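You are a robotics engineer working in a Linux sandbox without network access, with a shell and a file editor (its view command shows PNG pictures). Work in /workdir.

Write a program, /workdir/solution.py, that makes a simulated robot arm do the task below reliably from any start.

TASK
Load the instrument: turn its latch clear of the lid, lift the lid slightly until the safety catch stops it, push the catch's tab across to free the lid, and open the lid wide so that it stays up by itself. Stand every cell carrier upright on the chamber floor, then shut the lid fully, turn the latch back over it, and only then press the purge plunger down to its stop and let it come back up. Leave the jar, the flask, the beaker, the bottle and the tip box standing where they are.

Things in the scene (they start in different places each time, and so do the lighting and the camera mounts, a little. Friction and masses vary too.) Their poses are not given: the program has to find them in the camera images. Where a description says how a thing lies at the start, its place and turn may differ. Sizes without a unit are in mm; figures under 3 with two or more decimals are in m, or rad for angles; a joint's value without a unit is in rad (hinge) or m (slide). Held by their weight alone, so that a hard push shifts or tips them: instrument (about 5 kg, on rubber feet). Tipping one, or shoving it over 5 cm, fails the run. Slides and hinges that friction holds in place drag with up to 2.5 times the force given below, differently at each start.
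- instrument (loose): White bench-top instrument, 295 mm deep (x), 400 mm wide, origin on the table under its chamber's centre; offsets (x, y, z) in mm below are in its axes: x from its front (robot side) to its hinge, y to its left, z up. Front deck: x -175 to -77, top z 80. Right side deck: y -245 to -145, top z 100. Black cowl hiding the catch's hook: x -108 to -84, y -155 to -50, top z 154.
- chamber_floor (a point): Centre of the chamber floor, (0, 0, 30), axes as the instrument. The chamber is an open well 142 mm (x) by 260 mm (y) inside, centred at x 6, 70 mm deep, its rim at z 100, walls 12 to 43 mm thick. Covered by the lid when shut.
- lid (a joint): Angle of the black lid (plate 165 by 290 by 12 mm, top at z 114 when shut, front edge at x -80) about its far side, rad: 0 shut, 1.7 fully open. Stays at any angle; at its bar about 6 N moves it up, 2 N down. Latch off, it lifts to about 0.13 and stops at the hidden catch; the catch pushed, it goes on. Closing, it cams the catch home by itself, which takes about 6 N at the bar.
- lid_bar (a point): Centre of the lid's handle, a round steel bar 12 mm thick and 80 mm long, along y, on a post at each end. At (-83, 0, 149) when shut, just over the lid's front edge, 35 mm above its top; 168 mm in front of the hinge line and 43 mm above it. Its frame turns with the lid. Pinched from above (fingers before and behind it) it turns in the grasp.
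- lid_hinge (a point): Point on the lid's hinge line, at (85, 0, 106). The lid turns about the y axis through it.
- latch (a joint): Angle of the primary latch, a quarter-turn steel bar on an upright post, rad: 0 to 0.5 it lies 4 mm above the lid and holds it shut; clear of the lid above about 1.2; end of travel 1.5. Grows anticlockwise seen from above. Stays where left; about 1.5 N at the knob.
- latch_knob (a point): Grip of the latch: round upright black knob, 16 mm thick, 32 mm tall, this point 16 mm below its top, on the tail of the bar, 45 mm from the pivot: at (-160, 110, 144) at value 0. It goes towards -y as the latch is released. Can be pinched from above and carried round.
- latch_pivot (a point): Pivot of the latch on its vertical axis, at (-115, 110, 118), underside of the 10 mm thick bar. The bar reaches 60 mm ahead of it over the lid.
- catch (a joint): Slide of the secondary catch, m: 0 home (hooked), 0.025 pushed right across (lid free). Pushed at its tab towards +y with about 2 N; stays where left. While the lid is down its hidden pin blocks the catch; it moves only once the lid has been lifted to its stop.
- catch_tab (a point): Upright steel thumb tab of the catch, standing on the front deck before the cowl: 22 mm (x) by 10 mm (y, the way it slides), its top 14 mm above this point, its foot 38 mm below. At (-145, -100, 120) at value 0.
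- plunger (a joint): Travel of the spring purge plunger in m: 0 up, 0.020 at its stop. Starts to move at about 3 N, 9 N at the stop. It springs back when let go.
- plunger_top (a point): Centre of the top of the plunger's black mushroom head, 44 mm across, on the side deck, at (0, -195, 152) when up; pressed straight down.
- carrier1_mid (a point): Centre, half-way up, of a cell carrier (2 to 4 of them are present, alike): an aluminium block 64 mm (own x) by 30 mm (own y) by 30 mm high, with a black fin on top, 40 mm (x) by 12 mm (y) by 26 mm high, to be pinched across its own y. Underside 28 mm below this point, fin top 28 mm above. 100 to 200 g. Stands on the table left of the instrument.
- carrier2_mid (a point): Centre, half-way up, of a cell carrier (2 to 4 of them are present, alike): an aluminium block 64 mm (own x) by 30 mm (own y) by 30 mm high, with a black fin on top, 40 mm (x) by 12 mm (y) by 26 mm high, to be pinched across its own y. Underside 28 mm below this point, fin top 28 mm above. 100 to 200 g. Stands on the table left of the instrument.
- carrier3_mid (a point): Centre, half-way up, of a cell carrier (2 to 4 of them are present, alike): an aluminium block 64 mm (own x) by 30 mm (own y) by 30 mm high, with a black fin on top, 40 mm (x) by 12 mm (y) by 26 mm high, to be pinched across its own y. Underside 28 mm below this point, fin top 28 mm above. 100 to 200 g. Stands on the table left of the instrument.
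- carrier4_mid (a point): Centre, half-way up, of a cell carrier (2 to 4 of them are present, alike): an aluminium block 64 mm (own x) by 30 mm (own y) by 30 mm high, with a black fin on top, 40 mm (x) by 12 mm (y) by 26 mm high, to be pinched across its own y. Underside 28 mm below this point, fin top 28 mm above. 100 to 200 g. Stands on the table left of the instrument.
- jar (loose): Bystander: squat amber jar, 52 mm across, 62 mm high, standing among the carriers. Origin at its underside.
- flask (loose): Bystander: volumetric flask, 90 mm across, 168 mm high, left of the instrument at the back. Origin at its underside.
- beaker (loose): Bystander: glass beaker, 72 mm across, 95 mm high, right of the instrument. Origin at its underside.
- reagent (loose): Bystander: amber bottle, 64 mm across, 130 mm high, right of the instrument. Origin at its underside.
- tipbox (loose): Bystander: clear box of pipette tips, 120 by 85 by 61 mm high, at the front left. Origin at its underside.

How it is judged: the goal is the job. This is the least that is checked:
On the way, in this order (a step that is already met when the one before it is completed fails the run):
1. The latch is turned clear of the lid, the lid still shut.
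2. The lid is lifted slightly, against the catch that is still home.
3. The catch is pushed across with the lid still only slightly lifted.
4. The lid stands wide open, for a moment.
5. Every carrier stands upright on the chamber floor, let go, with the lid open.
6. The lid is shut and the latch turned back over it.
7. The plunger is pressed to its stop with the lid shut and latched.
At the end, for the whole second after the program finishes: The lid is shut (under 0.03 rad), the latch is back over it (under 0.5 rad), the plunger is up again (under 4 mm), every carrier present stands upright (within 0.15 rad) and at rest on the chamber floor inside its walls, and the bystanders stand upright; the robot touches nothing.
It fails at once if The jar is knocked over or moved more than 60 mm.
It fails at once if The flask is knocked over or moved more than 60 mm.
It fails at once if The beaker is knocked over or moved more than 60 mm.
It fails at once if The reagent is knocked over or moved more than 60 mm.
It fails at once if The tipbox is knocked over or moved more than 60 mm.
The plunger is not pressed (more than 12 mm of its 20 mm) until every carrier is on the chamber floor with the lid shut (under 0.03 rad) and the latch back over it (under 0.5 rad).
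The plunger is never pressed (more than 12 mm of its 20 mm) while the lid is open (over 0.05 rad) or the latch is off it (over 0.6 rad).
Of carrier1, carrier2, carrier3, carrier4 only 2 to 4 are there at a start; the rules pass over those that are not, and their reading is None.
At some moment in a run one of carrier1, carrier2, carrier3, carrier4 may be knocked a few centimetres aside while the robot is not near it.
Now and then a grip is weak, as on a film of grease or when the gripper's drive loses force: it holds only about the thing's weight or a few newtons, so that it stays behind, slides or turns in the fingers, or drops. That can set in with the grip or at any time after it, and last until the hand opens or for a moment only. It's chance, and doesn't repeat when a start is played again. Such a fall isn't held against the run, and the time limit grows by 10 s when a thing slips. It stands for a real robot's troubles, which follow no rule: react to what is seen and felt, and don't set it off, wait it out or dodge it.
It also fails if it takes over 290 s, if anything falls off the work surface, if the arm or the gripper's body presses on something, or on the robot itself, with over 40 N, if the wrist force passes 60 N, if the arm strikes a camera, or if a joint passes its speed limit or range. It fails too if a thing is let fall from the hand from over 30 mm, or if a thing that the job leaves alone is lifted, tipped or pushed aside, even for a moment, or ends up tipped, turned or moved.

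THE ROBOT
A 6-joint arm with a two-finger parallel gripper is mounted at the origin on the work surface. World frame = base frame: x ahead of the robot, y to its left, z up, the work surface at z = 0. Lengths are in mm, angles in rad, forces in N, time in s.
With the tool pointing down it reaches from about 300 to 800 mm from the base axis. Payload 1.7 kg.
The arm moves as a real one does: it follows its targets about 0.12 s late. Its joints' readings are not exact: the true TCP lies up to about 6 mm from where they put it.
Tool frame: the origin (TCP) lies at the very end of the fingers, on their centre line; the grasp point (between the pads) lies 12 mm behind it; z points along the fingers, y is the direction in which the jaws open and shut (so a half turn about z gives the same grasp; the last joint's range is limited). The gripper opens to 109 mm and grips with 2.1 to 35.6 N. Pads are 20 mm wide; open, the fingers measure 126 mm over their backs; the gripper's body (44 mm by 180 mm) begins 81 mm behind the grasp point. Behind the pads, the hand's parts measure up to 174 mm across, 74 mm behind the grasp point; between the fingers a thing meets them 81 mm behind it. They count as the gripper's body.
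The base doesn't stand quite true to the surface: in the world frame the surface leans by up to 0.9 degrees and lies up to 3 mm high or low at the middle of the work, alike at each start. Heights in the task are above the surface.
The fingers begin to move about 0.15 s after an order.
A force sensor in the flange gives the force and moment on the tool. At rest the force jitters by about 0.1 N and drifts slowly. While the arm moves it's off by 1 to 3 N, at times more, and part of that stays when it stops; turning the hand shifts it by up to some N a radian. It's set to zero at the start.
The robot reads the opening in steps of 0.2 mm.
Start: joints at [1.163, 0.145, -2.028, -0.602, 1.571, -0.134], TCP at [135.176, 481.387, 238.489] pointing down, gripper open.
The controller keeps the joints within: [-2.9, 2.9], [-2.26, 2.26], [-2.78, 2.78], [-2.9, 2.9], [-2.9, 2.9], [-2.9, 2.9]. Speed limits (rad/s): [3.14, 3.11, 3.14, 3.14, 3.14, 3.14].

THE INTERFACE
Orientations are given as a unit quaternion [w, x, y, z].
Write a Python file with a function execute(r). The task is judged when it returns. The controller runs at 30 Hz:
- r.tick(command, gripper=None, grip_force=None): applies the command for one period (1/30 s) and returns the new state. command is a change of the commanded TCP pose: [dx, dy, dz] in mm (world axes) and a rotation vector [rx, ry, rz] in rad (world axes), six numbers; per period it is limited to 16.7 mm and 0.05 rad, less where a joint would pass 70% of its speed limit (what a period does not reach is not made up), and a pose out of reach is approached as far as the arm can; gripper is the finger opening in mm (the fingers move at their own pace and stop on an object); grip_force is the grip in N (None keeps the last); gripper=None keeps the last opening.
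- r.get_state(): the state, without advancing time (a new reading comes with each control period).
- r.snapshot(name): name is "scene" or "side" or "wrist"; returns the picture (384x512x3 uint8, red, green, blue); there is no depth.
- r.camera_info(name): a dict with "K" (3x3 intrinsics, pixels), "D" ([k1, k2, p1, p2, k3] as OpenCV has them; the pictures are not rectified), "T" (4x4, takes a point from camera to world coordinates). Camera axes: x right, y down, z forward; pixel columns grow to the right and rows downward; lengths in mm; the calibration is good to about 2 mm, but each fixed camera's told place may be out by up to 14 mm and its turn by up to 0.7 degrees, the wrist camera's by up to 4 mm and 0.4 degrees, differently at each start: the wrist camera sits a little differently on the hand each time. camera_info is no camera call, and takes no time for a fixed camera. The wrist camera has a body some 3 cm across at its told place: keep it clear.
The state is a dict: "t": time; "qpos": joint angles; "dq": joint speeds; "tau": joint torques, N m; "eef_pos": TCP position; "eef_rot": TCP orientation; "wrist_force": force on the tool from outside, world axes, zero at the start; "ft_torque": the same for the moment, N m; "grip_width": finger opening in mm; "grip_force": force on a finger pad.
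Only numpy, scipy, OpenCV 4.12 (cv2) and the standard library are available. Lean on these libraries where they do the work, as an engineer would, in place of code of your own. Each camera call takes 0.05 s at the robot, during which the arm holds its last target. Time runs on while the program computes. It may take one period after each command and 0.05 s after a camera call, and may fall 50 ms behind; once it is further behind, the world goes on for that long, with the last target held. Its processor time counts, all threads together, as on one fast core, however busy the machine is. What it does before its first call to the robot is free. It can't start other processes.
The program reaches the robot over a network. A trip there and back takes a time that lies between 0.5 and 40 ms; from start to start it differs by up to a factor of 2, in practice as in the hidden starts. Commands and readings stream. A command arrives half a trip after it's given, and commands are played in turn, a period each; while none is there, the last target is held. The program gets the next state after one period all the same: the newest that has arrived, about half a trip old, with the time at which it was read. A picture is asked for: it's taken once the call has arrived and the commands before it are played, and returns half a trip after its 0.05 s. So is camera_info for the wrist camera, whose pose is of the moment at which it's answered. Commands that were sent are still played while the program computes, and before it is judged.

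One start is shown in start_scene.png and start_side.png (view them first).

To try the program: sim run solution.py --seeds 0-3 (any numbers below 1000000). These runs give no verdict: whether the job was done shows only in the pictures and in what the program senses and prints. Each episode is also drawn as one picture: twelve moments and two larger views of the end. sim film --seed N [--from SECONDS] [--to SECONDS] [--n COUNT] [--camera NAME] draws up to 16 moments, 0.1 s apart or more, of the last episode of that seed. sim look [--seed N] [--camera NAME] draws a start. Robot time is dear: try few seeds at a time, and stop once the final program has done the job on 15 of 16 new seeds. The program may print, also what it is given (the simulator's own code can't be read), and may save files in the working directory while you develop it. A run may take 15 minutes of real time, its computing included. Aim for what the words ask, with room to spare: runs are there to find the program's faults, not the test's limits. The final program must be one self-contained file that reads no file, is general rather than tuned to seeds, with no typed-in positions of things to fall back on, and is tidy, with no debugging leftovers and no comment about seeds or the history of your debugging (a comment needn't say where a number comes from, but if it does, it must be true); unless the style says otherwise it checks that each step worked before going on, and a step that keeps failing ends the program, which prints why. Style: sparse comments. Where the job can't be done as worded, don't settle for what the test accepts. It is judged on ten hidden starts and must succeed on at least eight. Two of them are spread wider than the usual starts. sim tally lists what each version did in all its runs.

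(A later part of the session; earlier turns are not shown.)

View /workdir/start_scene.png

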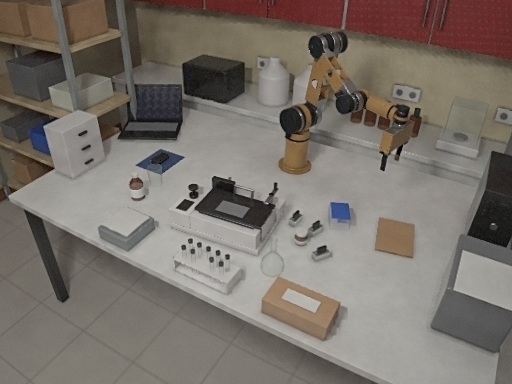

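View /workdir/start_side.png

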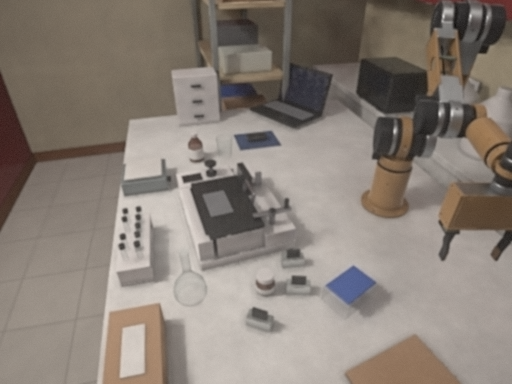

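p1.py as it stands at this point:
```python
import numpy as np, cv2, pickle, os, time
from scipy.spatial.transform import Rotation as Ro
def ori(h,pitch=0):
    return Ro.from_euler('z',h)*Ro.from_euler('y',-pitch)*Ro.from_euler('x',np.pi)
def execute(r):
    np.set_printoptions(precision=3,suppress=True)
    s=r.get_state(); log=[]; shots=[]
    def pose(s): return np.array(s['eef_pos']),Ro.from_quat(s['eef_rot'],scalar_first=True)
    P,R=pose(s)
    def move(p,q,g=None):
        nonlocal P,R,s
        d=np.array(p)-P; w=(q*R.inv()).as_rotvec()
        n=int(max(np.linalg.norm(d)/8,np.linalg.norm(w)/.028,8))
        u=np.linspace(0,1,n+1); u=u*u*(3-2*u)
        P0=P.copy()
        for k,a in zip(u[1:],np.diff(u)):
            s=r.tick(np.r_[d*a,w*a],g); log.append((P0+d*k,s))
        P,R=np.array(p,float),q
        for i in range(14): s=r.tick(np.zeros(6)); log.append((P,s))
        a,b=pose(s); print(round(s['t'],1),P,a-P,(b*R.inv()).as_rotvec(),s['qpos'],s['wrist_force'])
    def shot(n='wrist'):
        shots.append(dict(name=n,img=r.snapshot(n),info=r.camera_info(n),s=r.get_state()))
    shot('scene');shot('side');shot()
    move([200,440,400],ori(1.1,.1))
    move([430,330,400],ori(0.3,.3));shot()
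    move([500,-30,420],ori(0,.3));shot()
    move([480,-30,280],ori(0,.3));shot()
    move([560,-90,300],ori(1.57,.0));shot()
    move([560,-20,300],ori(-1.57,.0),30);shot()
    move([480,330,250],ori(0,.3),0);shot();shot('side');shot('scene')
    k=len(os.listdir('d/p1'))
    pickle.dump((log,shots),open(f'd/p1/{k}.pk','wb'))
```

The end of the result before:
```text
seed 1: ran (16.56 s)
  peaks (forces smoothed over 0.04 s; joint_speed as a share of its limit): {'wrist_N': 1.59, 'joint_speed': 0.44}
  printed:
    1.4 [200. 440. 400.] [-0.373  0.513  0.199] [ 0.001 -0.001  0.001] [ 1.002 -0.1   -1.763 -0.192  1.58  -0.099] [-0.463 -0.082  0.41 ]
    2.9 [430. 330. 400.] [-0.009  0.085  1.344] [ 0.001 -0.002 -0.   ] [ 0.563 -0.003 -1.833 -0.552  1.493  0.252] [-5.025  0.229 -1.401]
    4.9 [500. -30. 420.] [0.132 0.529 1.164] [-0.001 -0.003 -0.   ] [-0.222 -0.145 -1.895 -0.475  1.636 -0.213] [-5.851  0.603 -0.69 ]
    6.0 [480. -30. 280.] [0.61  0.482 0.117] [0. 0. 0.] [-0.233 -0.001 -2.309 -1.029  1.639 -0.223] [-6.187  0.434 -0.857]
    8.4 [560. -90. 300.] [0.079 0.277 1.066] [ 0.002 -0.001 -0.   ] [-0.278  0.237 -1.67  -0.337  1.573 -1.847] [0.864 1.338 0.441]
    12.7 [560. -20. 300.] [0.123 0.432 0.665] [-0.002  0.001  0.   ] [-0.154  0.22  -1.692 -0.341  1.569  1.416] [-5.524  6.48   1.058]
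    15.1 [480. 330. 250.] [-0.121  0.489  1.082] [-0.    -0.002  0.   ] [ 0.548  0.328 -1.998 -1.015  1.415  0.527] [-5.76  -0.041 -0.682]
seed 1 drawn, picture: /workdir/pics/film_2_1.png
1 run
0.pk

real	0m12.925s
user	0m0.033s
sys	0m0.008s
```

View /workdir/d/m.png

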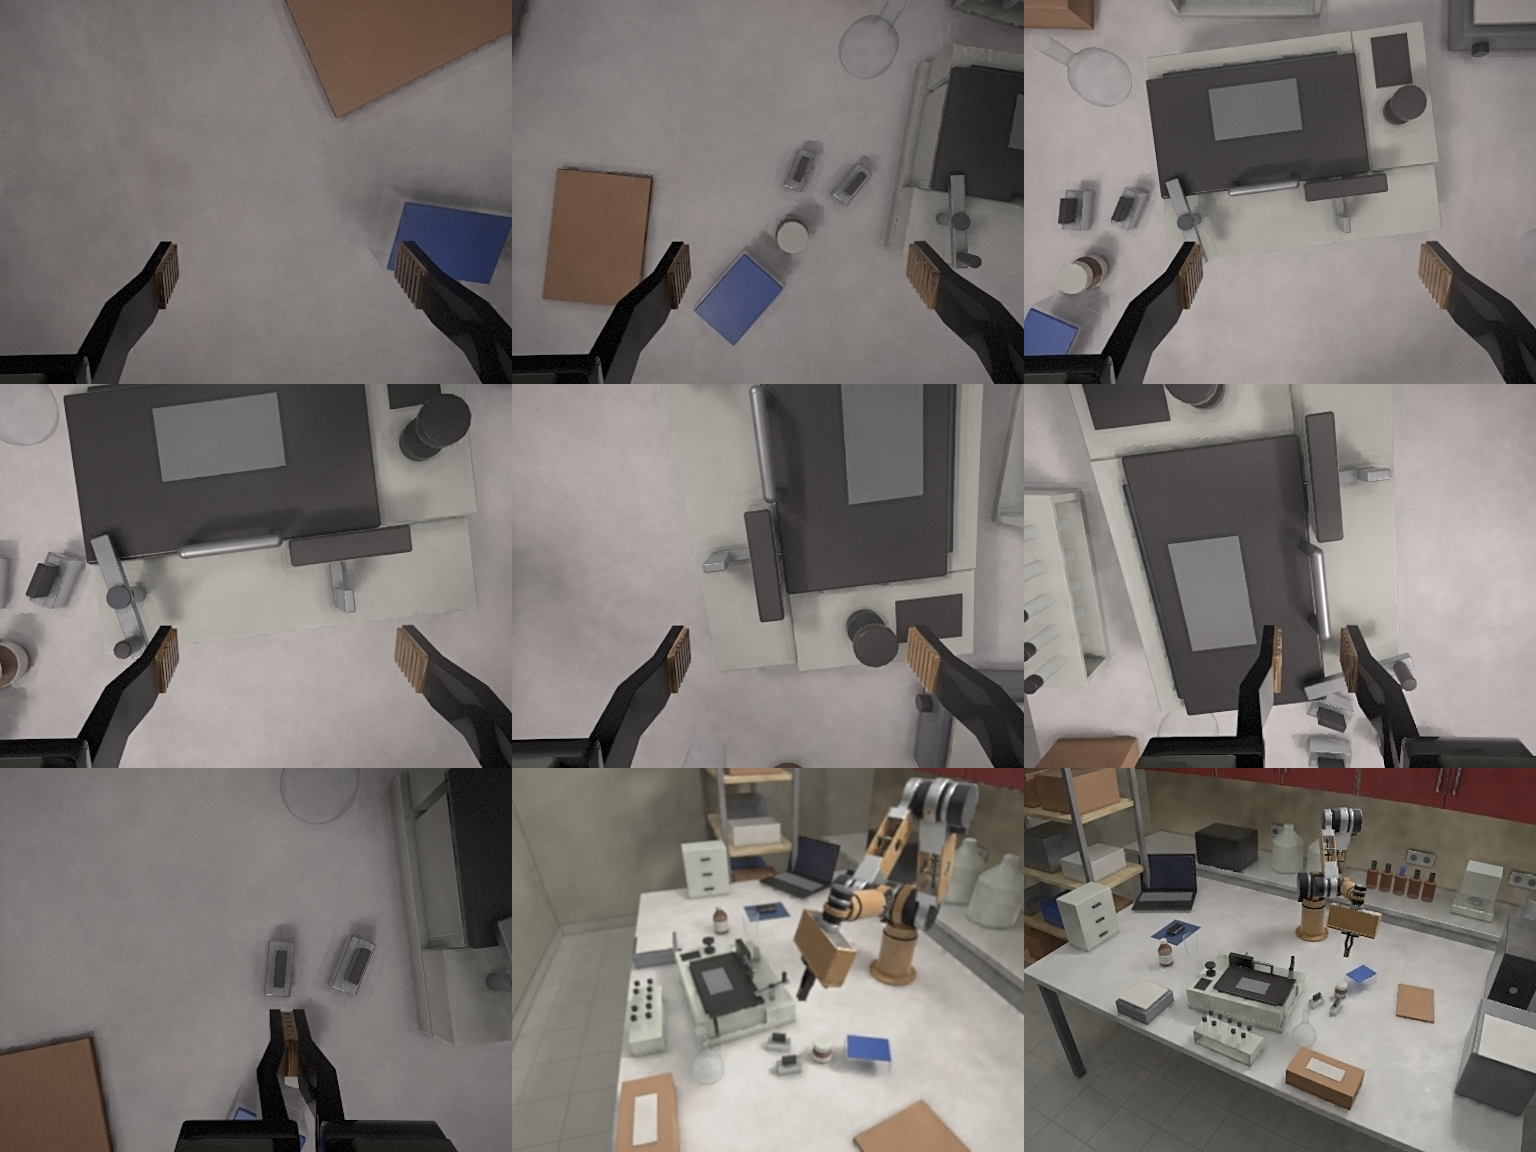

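```bash
cd /workdir; cat > kin.py <<'E'
import pickle,numpy as np
from scipy.spatial.transform import Rotation as Ro
from scipy.optimize import least_squares
np.set_printoptions(precision=3,suppress=True)
def fk(q,p):
    R=Ro.from_euler('z',q[0]); x=np.array([p[0],p[1],p[2]]); x=R.apply(x)
    R=R*Ro.from_euler('y',q[1]); x=x+R.apply([0,0,p[3]])
    R=R*Ro.from_euler('y',-q[2]); x=x+R.apply([p[7],0,p[4]])
    R=R*Ro.from_euler('y',q[3]); x=x+R.apply([0,0,p[5]])
    R=R*Ro.from_euler('z',S5*(q[4]-np.pi/2)); x=x+R.apply([p[6],0,0])
    R=R*Ro.from_euler('x',q[5])
    return x,R
if __name__=='__main__':
  l,s=pickle.load(open('d/p1/0.pk','rb'))
  Q=np.array([x[1]['qpos'] for x in l])[::3];X=np.array([x[1]['eef_pos'] for x in l])[::3]
  for S5 in(1,-1):
    f=least_squares(lambda p:np.concatenate([fk(q,p)[0]-x for q,x in zip(Q,X)]),[0,60,200,400,400,90,250,0])
    print(S5,f.x,np.abs(f.fun).max())
    for i in (0,150,200,300):print((fk(l[i][1]['qpos'],f.x)[1].inv()*Ro.from_quat(l[i][1]['eef_rot'],scalar_first=True)).as_matrix().ravel())
  for x in s[2:9]:
    st=x['s'];T=np.eye(4);T[:3,:3]=Ro.from_quat(st['eef_rot'],scalar_first=True).as_matrix();T[:3,3]=st['eef_pos']
    print((np.linalg.inv(T)@x['info']['T'])[:3].ravel(),st['grip_width'])
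  print(x['info'])
  for i in range(40,100,2):print(l[i][0],l[i][1]['eef_pos']-l[i][0],l[i][1]['wrist_force'])
E
python3 kin.py
python3 -c "
import pickle,cv2,numpy as np
l,s=pickle.load(open('d/p1/0.pk','rb'))
I=[cv2.resize(s[i]['img'][:,:,::-1],None,fx=3,fy=3,interpolation=cv2.INTER_CUBIC) for i in (4,5)]
cv2.imwrite('d/m.png',np.vstack([I[0][:900],I[1][:1000]]))
"
```

View /workdir/d/m.png

```text
1 [  0.    66.82 270.63 360.83 290.85 203.75 224.41   0.  ] 1.1084466677857563e-11
[ 0. -0.  1.  0. -1. -0.  1.  0.  0.]
[-0. -0.  1.  0. -1. -0.  1.  0.  0.]
[ 0. -0.  1.  0. -1. -0.  1.  0. -0.]
[ 0. -0.  1.  0. -1. -0.  1.  0. -0.]
-1 [ 10.134  65.77  152.39  214.251 260.027 237.24   33.391 -65.024] 46.80470641858568
[ 0. -0.  1. -0. -1. -0.  1.  0. -0.]
[-0.029  0.13   0.991 -0.002 -0.992  0.13   1.     0.002  0.029]
[-0.181  0.116  0.977 -0.011 -0.993  0.116  0.983  0.011  0.181]
[-0.  0.  1. -0. -1.  0.  1.  0.  0.]
[  -0.      -0.955   -0.298   83.657    1.      -0.       0.001  -15.772
   -0.001   -0.298    0.955 -161.7  ] 108.69599999999998
[  -0.      -0.955   -0.298   83.665    1.      -0.       0.001  -15.781
   -0.001   -0.298    0.955 -161.72 ] 108.69599999999998
[  -0.      -0.955   -0.298   83.661    1.      -0.       0.001  -15.772
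   -0.001   -0.298    0.955 -161.716] 108.69599999999998
[   0.      -0.955   -0.298   83.681    1.      -0.       0.001  -15.782
   -0.001   -0.298    0.955 -161.686] 108.69599999999998
[  -0.      -0.955   -0.298   83.66     1.      -0.       0.001  -15.773
   -0.001   -0.298    0.955 -161.7  ] 108.69599999999998
[  -0.      -0.955   -0.298   83.664    1.      -0.       0.001  -15.775
   -0.001   -0.298    0.955 -161.701] 30.072
[  -0.      -0.955   -0.298   83.673    1.      -0.       0.001  -15.772
   -0.001   -0.298    0.955 -161.723] 0.504
{'K': array([[354.653,   0.   , 262.123],
       [  0.   , 354.653, 190.686],
       [  0.   ,   0.   ,   1.   ]]), 'D': array([0.038, 0.   , 0.   , 0.   , 0.   ]), 'T': array([[ -0.   ,  -1.   ,  -0.   , 511.682],
       [ -1.   ,   0.   ,  -0.001, 346.328],
       [  0.001,   0.   ,  -1.   , 430.249],
       [  0.   ,   0.   ,   0.   ,   1.   ]])}
[216.02  432.338 400.   ] [-13.733   6.931   0.198] [-0.693  0.491  0.022]
[229.886 425.707 400.   ] [-21.145  10.966   1.04 ] [-2.179  1.828 -1.376]
[246.902 417.569 400.   ] [-27.091  14.311   1.656] [-2.679  0.644 -0.284]
[266.326 408.279 400.   ] [-32.161  16.605   1.652] [-3.09  -0.237 -1.072]
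[287.419 398.191 400.   ] [-35.863  18.374   1.812] [-2.939  0.959  0.477]
[309.437 387.66  400.   ] [-38.262  19.427   2.141] [-1.609  0.698  0.889]
[331.641 377.041 400.   ] [-39.565  19.573   3.79 ] [-0.543  1.068 -0.638]
[353.29  366.688 400.   ] [-39.409  19.241   5.31 ] [-2.508 -0.835 -1.217]
[373.641 356.954 400.   ] [-37.847  18.338   5.749] [-2.026 -0.478 -0.784]
[391.954 348.196 400.   ] [-34.885  16.786   5.52 ] [-3.469  1.466 -1.314]
[407.487 340.767 400.   ] [-30.663  14.518   4.847] [-1.951  0.879 -0.976]
[419.5   335.022 400.   ] [-25.581  11.295   2.832] [-2.511 -0.373  0.484]
[427.252 331.314 400.   ] [-19.259   7.395   0.53 ] [-3.719  0.344 -0.973]
[430. 330. 400.] [-10.998   3.269  -0.199] [-3.871 -0.532 -0.747]
[430. 330. 400.] [-3.977  0.388 -0.045] [-3.856 -0.932 -1.513]
[430. 330. 400.] [-1.255 -0.319  0.165] [-4.801  0.019 -1.275]
[430. 330. 400.] [-0.666 -0.147  0.698] [-4.965  0.311 -1.177]
[430. 330. 400.] [-0.392 -0.068  1.218] [-4.615 -0.238 -1.273]
[430. 330. 400.] [-0.264 -0.017  1.506] [-5.048 -0.442 -1.567]
[430. 330. 400.] [-0.15   0.029  1.589] [-4.953  0.118 -1.215]
[430. 330. 400.] [-0.009  0.085  1.344] [-5.025  0.229 -1.401]
[430.403 327.93  400.115] [-0.253  2.231  0.751] [-5.423  0.014 -1.215]
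[431.561 321.972 400.446] [-1.316  8.082  0.434] [-5.821  0.129 -1.113]
[433.401 312.507 400.972] [-1.736 15.401  0.099] [-4.704  1.3   -0.955]
[435.85  299.912 401.672] [-2.259 21.707 -0.504] [-3.323  0.24  -2.175]
[438.834 284.568 402.524] [-3.285 26.604 -1.035] [-4.039  0.733 -1.726]
[442.279 266.853 403.508] [-4.033 30.909 -0.485] [-5.788  0.404 -2.056]
[446.11  247.148 404.603] [-4.392 34.864  0.521] [-3.747  0.038 -0.439]
[450.255 225.83  405.787] [-4.539 38.246  1.491] [-3.866  0.966 -0.526]
[454.64 203.28 407.04] [-4.951 40.735  1.633] [-6.375  0.015 -2.679]
```

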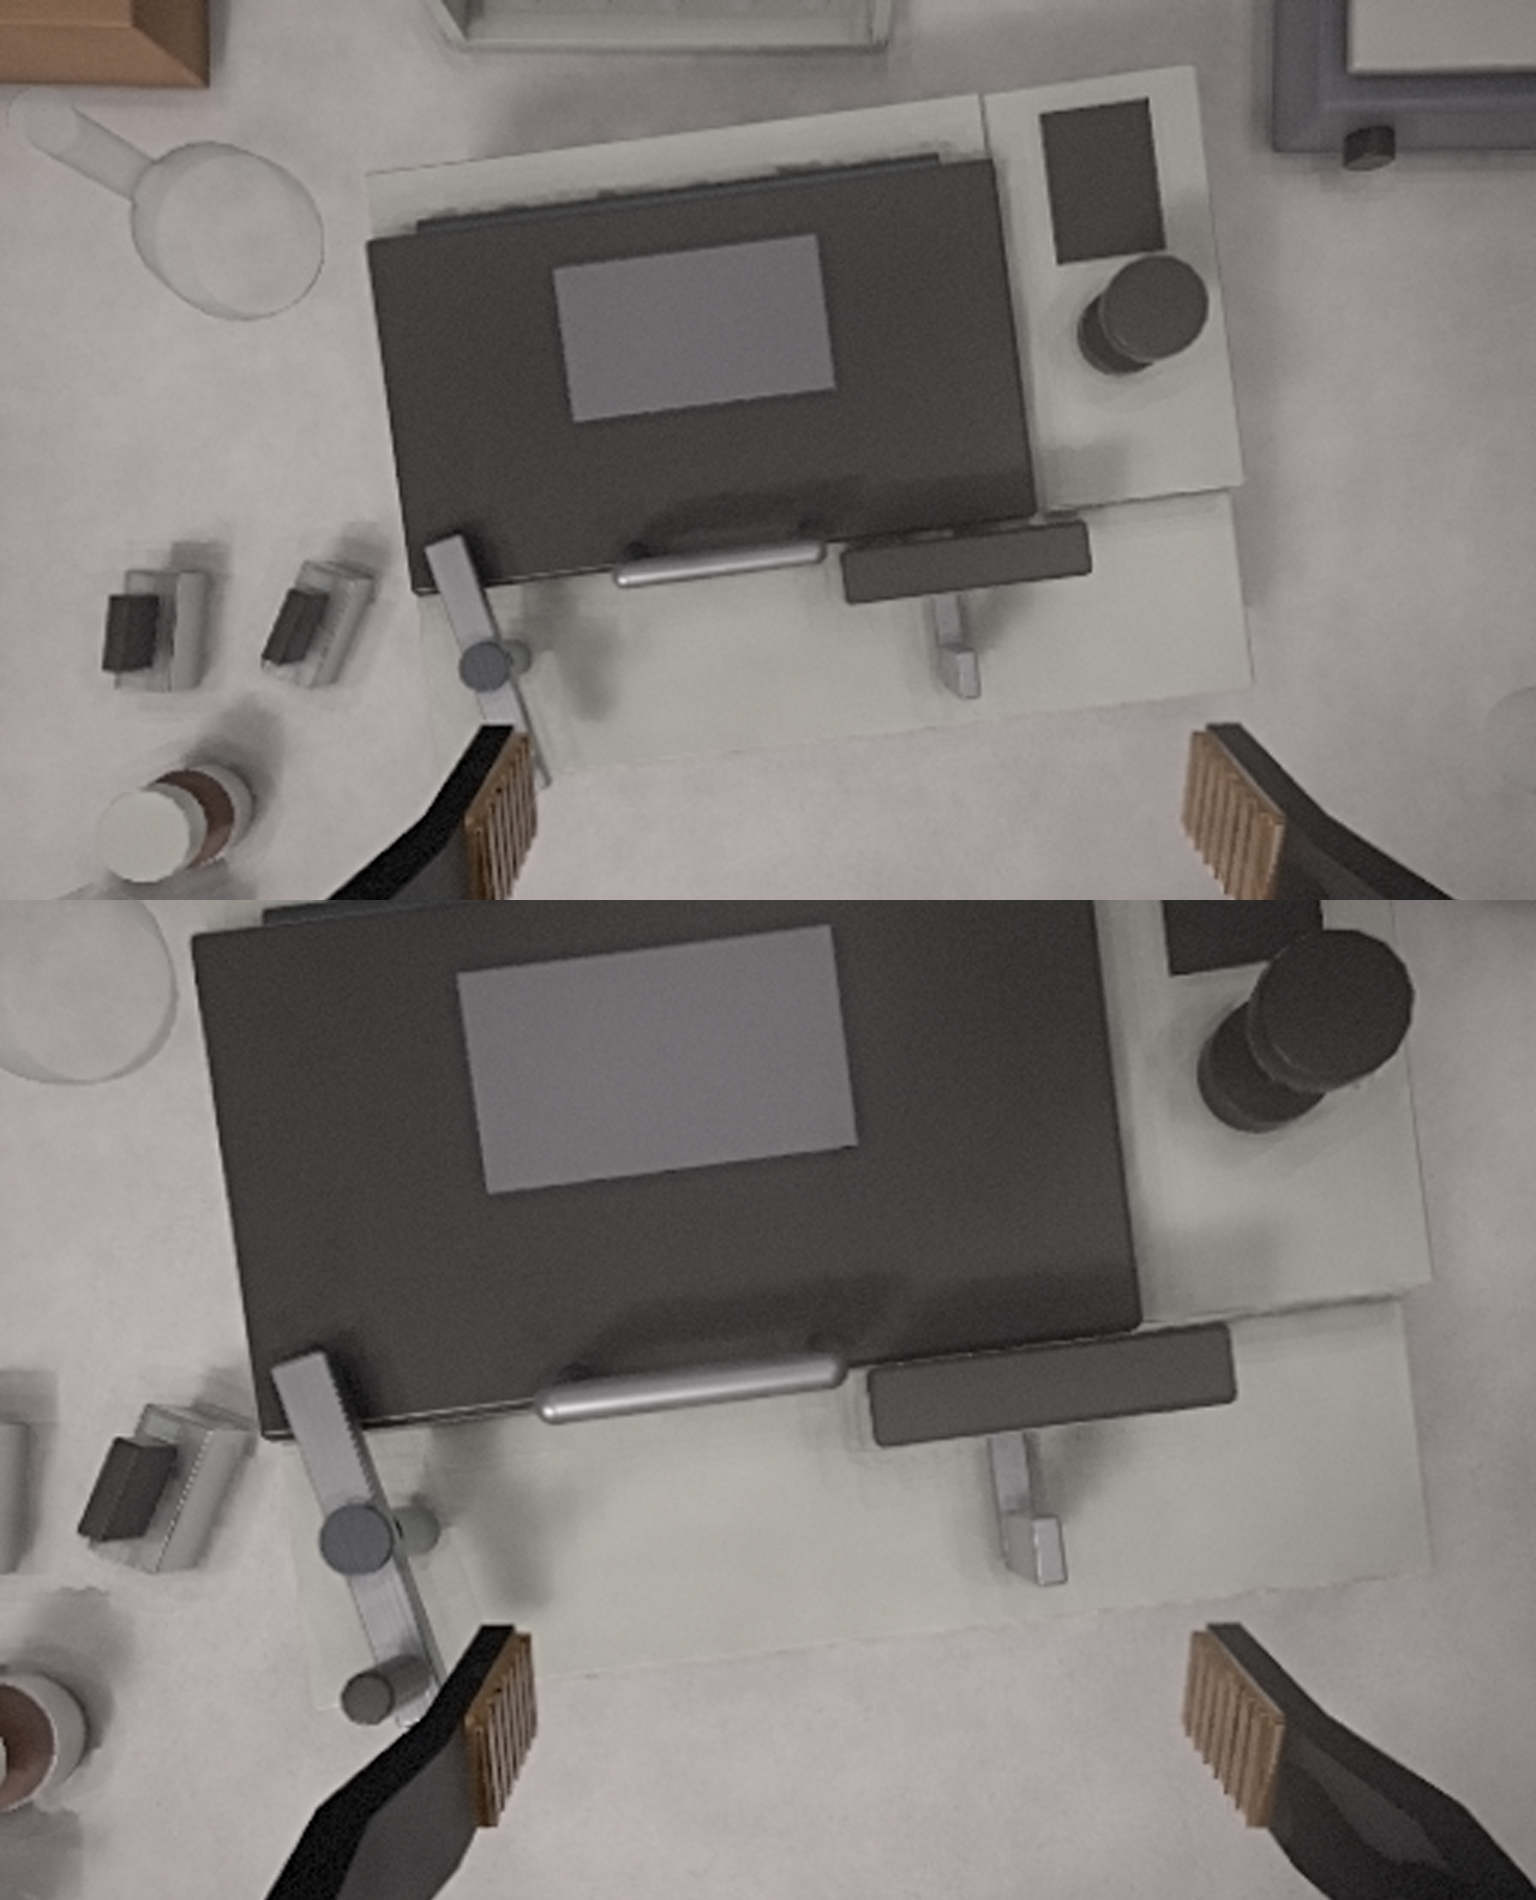

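```bash
cd /workdir; python3 - <<'E'
s=open('p1.py').read()
a=s.index("    move([200,440,400]");b=s.index("    k=len(")
s=s[:a]+"""    move([200,440,350],ori(1.1,.1))
    move([480,360,400],ori(0.,.3));shot()
    move([500,300,240],ori(0.,.3));shot()
    move([540,-50,420],ori(0,.3));shot()
    move([490,-30,300],ori(0,.3));shot()
"""+s[b:]
s=s.replace("k=len(os.listdir('d/p1'))","k=int(shots[0]['img'].sum())").replace('d/p1/','d/p2/').replace("print(round","(round")
open('p2.py','w').write(s)
E
mkdir -p d/p2; sim run p2.py --seeds 4-9 | grep -v peaks; sim run p2.py --seeds 12; python3 -c "
import pickle,cv2,numpy as np,glob
rows=[]
for f in sorted(glob.glob('d/p2/*')):
  l,s=pickle.load(open(f,'rb'))
  rows.append(np.hstack([x['img'][:,:,::-1] for x in s[3:]]))
  print(f,s[2]['info']['T'][:3].ravel().round(3),s[2]['info']['K'][0],s[2]['s']['grip_width'])
cv2.imwrite('d/m.png',np.vstack(rows[:4]));cv2.imwrite('d/z.png',np.vstack(rows[4:]))
"
```

View /workdir/d/m.png

View /workdir/d/z.png

```text
seed 4: ran (8.83 s)
seed 5: ran (8.79 s)
seed 6: ran (8.79 s)
seed 7: ran (8.78 s)
seed 8: ran (8.82 s)
seed 9: ran (8.82 s)
seed 4 drawn, picture: /workdir/pics/film_8_4.png
seed 5 drawn, picture: /workdir/pics/film_8_5.png
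seed 6 drawn, picture: /workdir/pics/film_8_6.png
seed 7 drawn, picture: /workdir/pics/film_8_7.png
seed 8 drawn, picture: /workdir/pics/film_8_8.png
seed 9 drawn, picture: /workdir/pics/film_8_9.png
6 run
seed 12: ran (8.81 s)
  peaks (forces smoothed over 0.04 s; joint_speed as a share of its limit): {'wrist_N': 1.59, 'joint_speed': 0.4}
seed 12 drawn, picture: /workdir/pics/film_9_12.png
1 run
d/p2/55823209.pk [ 9.63000e-01 -2.58000e-01 -8.00000e-02  1.42557e+02 -2.70000e-01
 -9.18000e-01 -2.89000e-01  5.66066e+02  1.00000e-03  3.00000e-01
 -9.54000e-01  3.99229e+02] [354.65295308   0.         262.12297234] 108.69599999999998
d/p2/58786877.pk [ 9.63000e-01 -2.58000e-01 -8.00000e-02  1.42556e+02 -2.70000e-01
 -9.18000e-01 -2.89000e-01  5.66076e+02  1.00000e-03  3.00000e-01
 -9.54000e-01  3.99225e+02] [354.65295308   0.         262.12297234] 108.69599999999998
d/p2/58961565.pk [ 9.63000e-01 -2.58000e-01 -8.00000e-02  1.42556e+02 -2.70000e-01
 -9.18000e-01 -2.89000e-01  5.66068e+02  1.00000e-03  3.00000e-01
 -9.54000e-01  3.99232e+02] [354.65295308   0.         262.12297234] 108.69599999999998
d/p2/61006068.pk [ 9.63000e-01 -2.58000e-01 -8.00000e-02  1.42558e+02 -2.70000e-01
 -9.18000e-01 -2.89000e-01  5.66074e+02  1.00000e-03  3.00000e-01
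 -9.54000e-01  3.99224e+02] [354.65295308   0.         262.12297234] 108.69599999999998
d/p2/61226585.pk [ 9.63000e-01 -2.58000e-01 -8.00000e-02  1.42555e+02 -2.70000e-01
 -9.18000e-01 -2.89000e-01  5.66079e+02  1.00000e-03  3.00000e-01
 -9.54000e-01  3.99227e+02] [354.65295308   0.         262.12297234] 108.69599999999998
d/p2/61238914.pk [ 9.63000e-01 -2.58000e-01 -8.00000e-02  1.42559e+02 -2.70000e-01
 -9.18000e-01 -2.89000e-01  5.66068e+02  1.00000e-03  3.00000e-01
 -9.54000e-01  3.99224e+02] [354.65295308   0.         262.12297234] 108.69599999999998
d/p2/65377306.pk [ 9.63000e-01 -2.58000e-01 -8.00000e-02  1.42555e+02 -2.70000e-01
 -9.18000e-01 -2.89000e-01  5.66069e+02  1.00000e-03  3.00000e-01
 -9.54000e-01  3.99233e+02] [354.65295308   0.         262.12297234] 108.69599999999998
```

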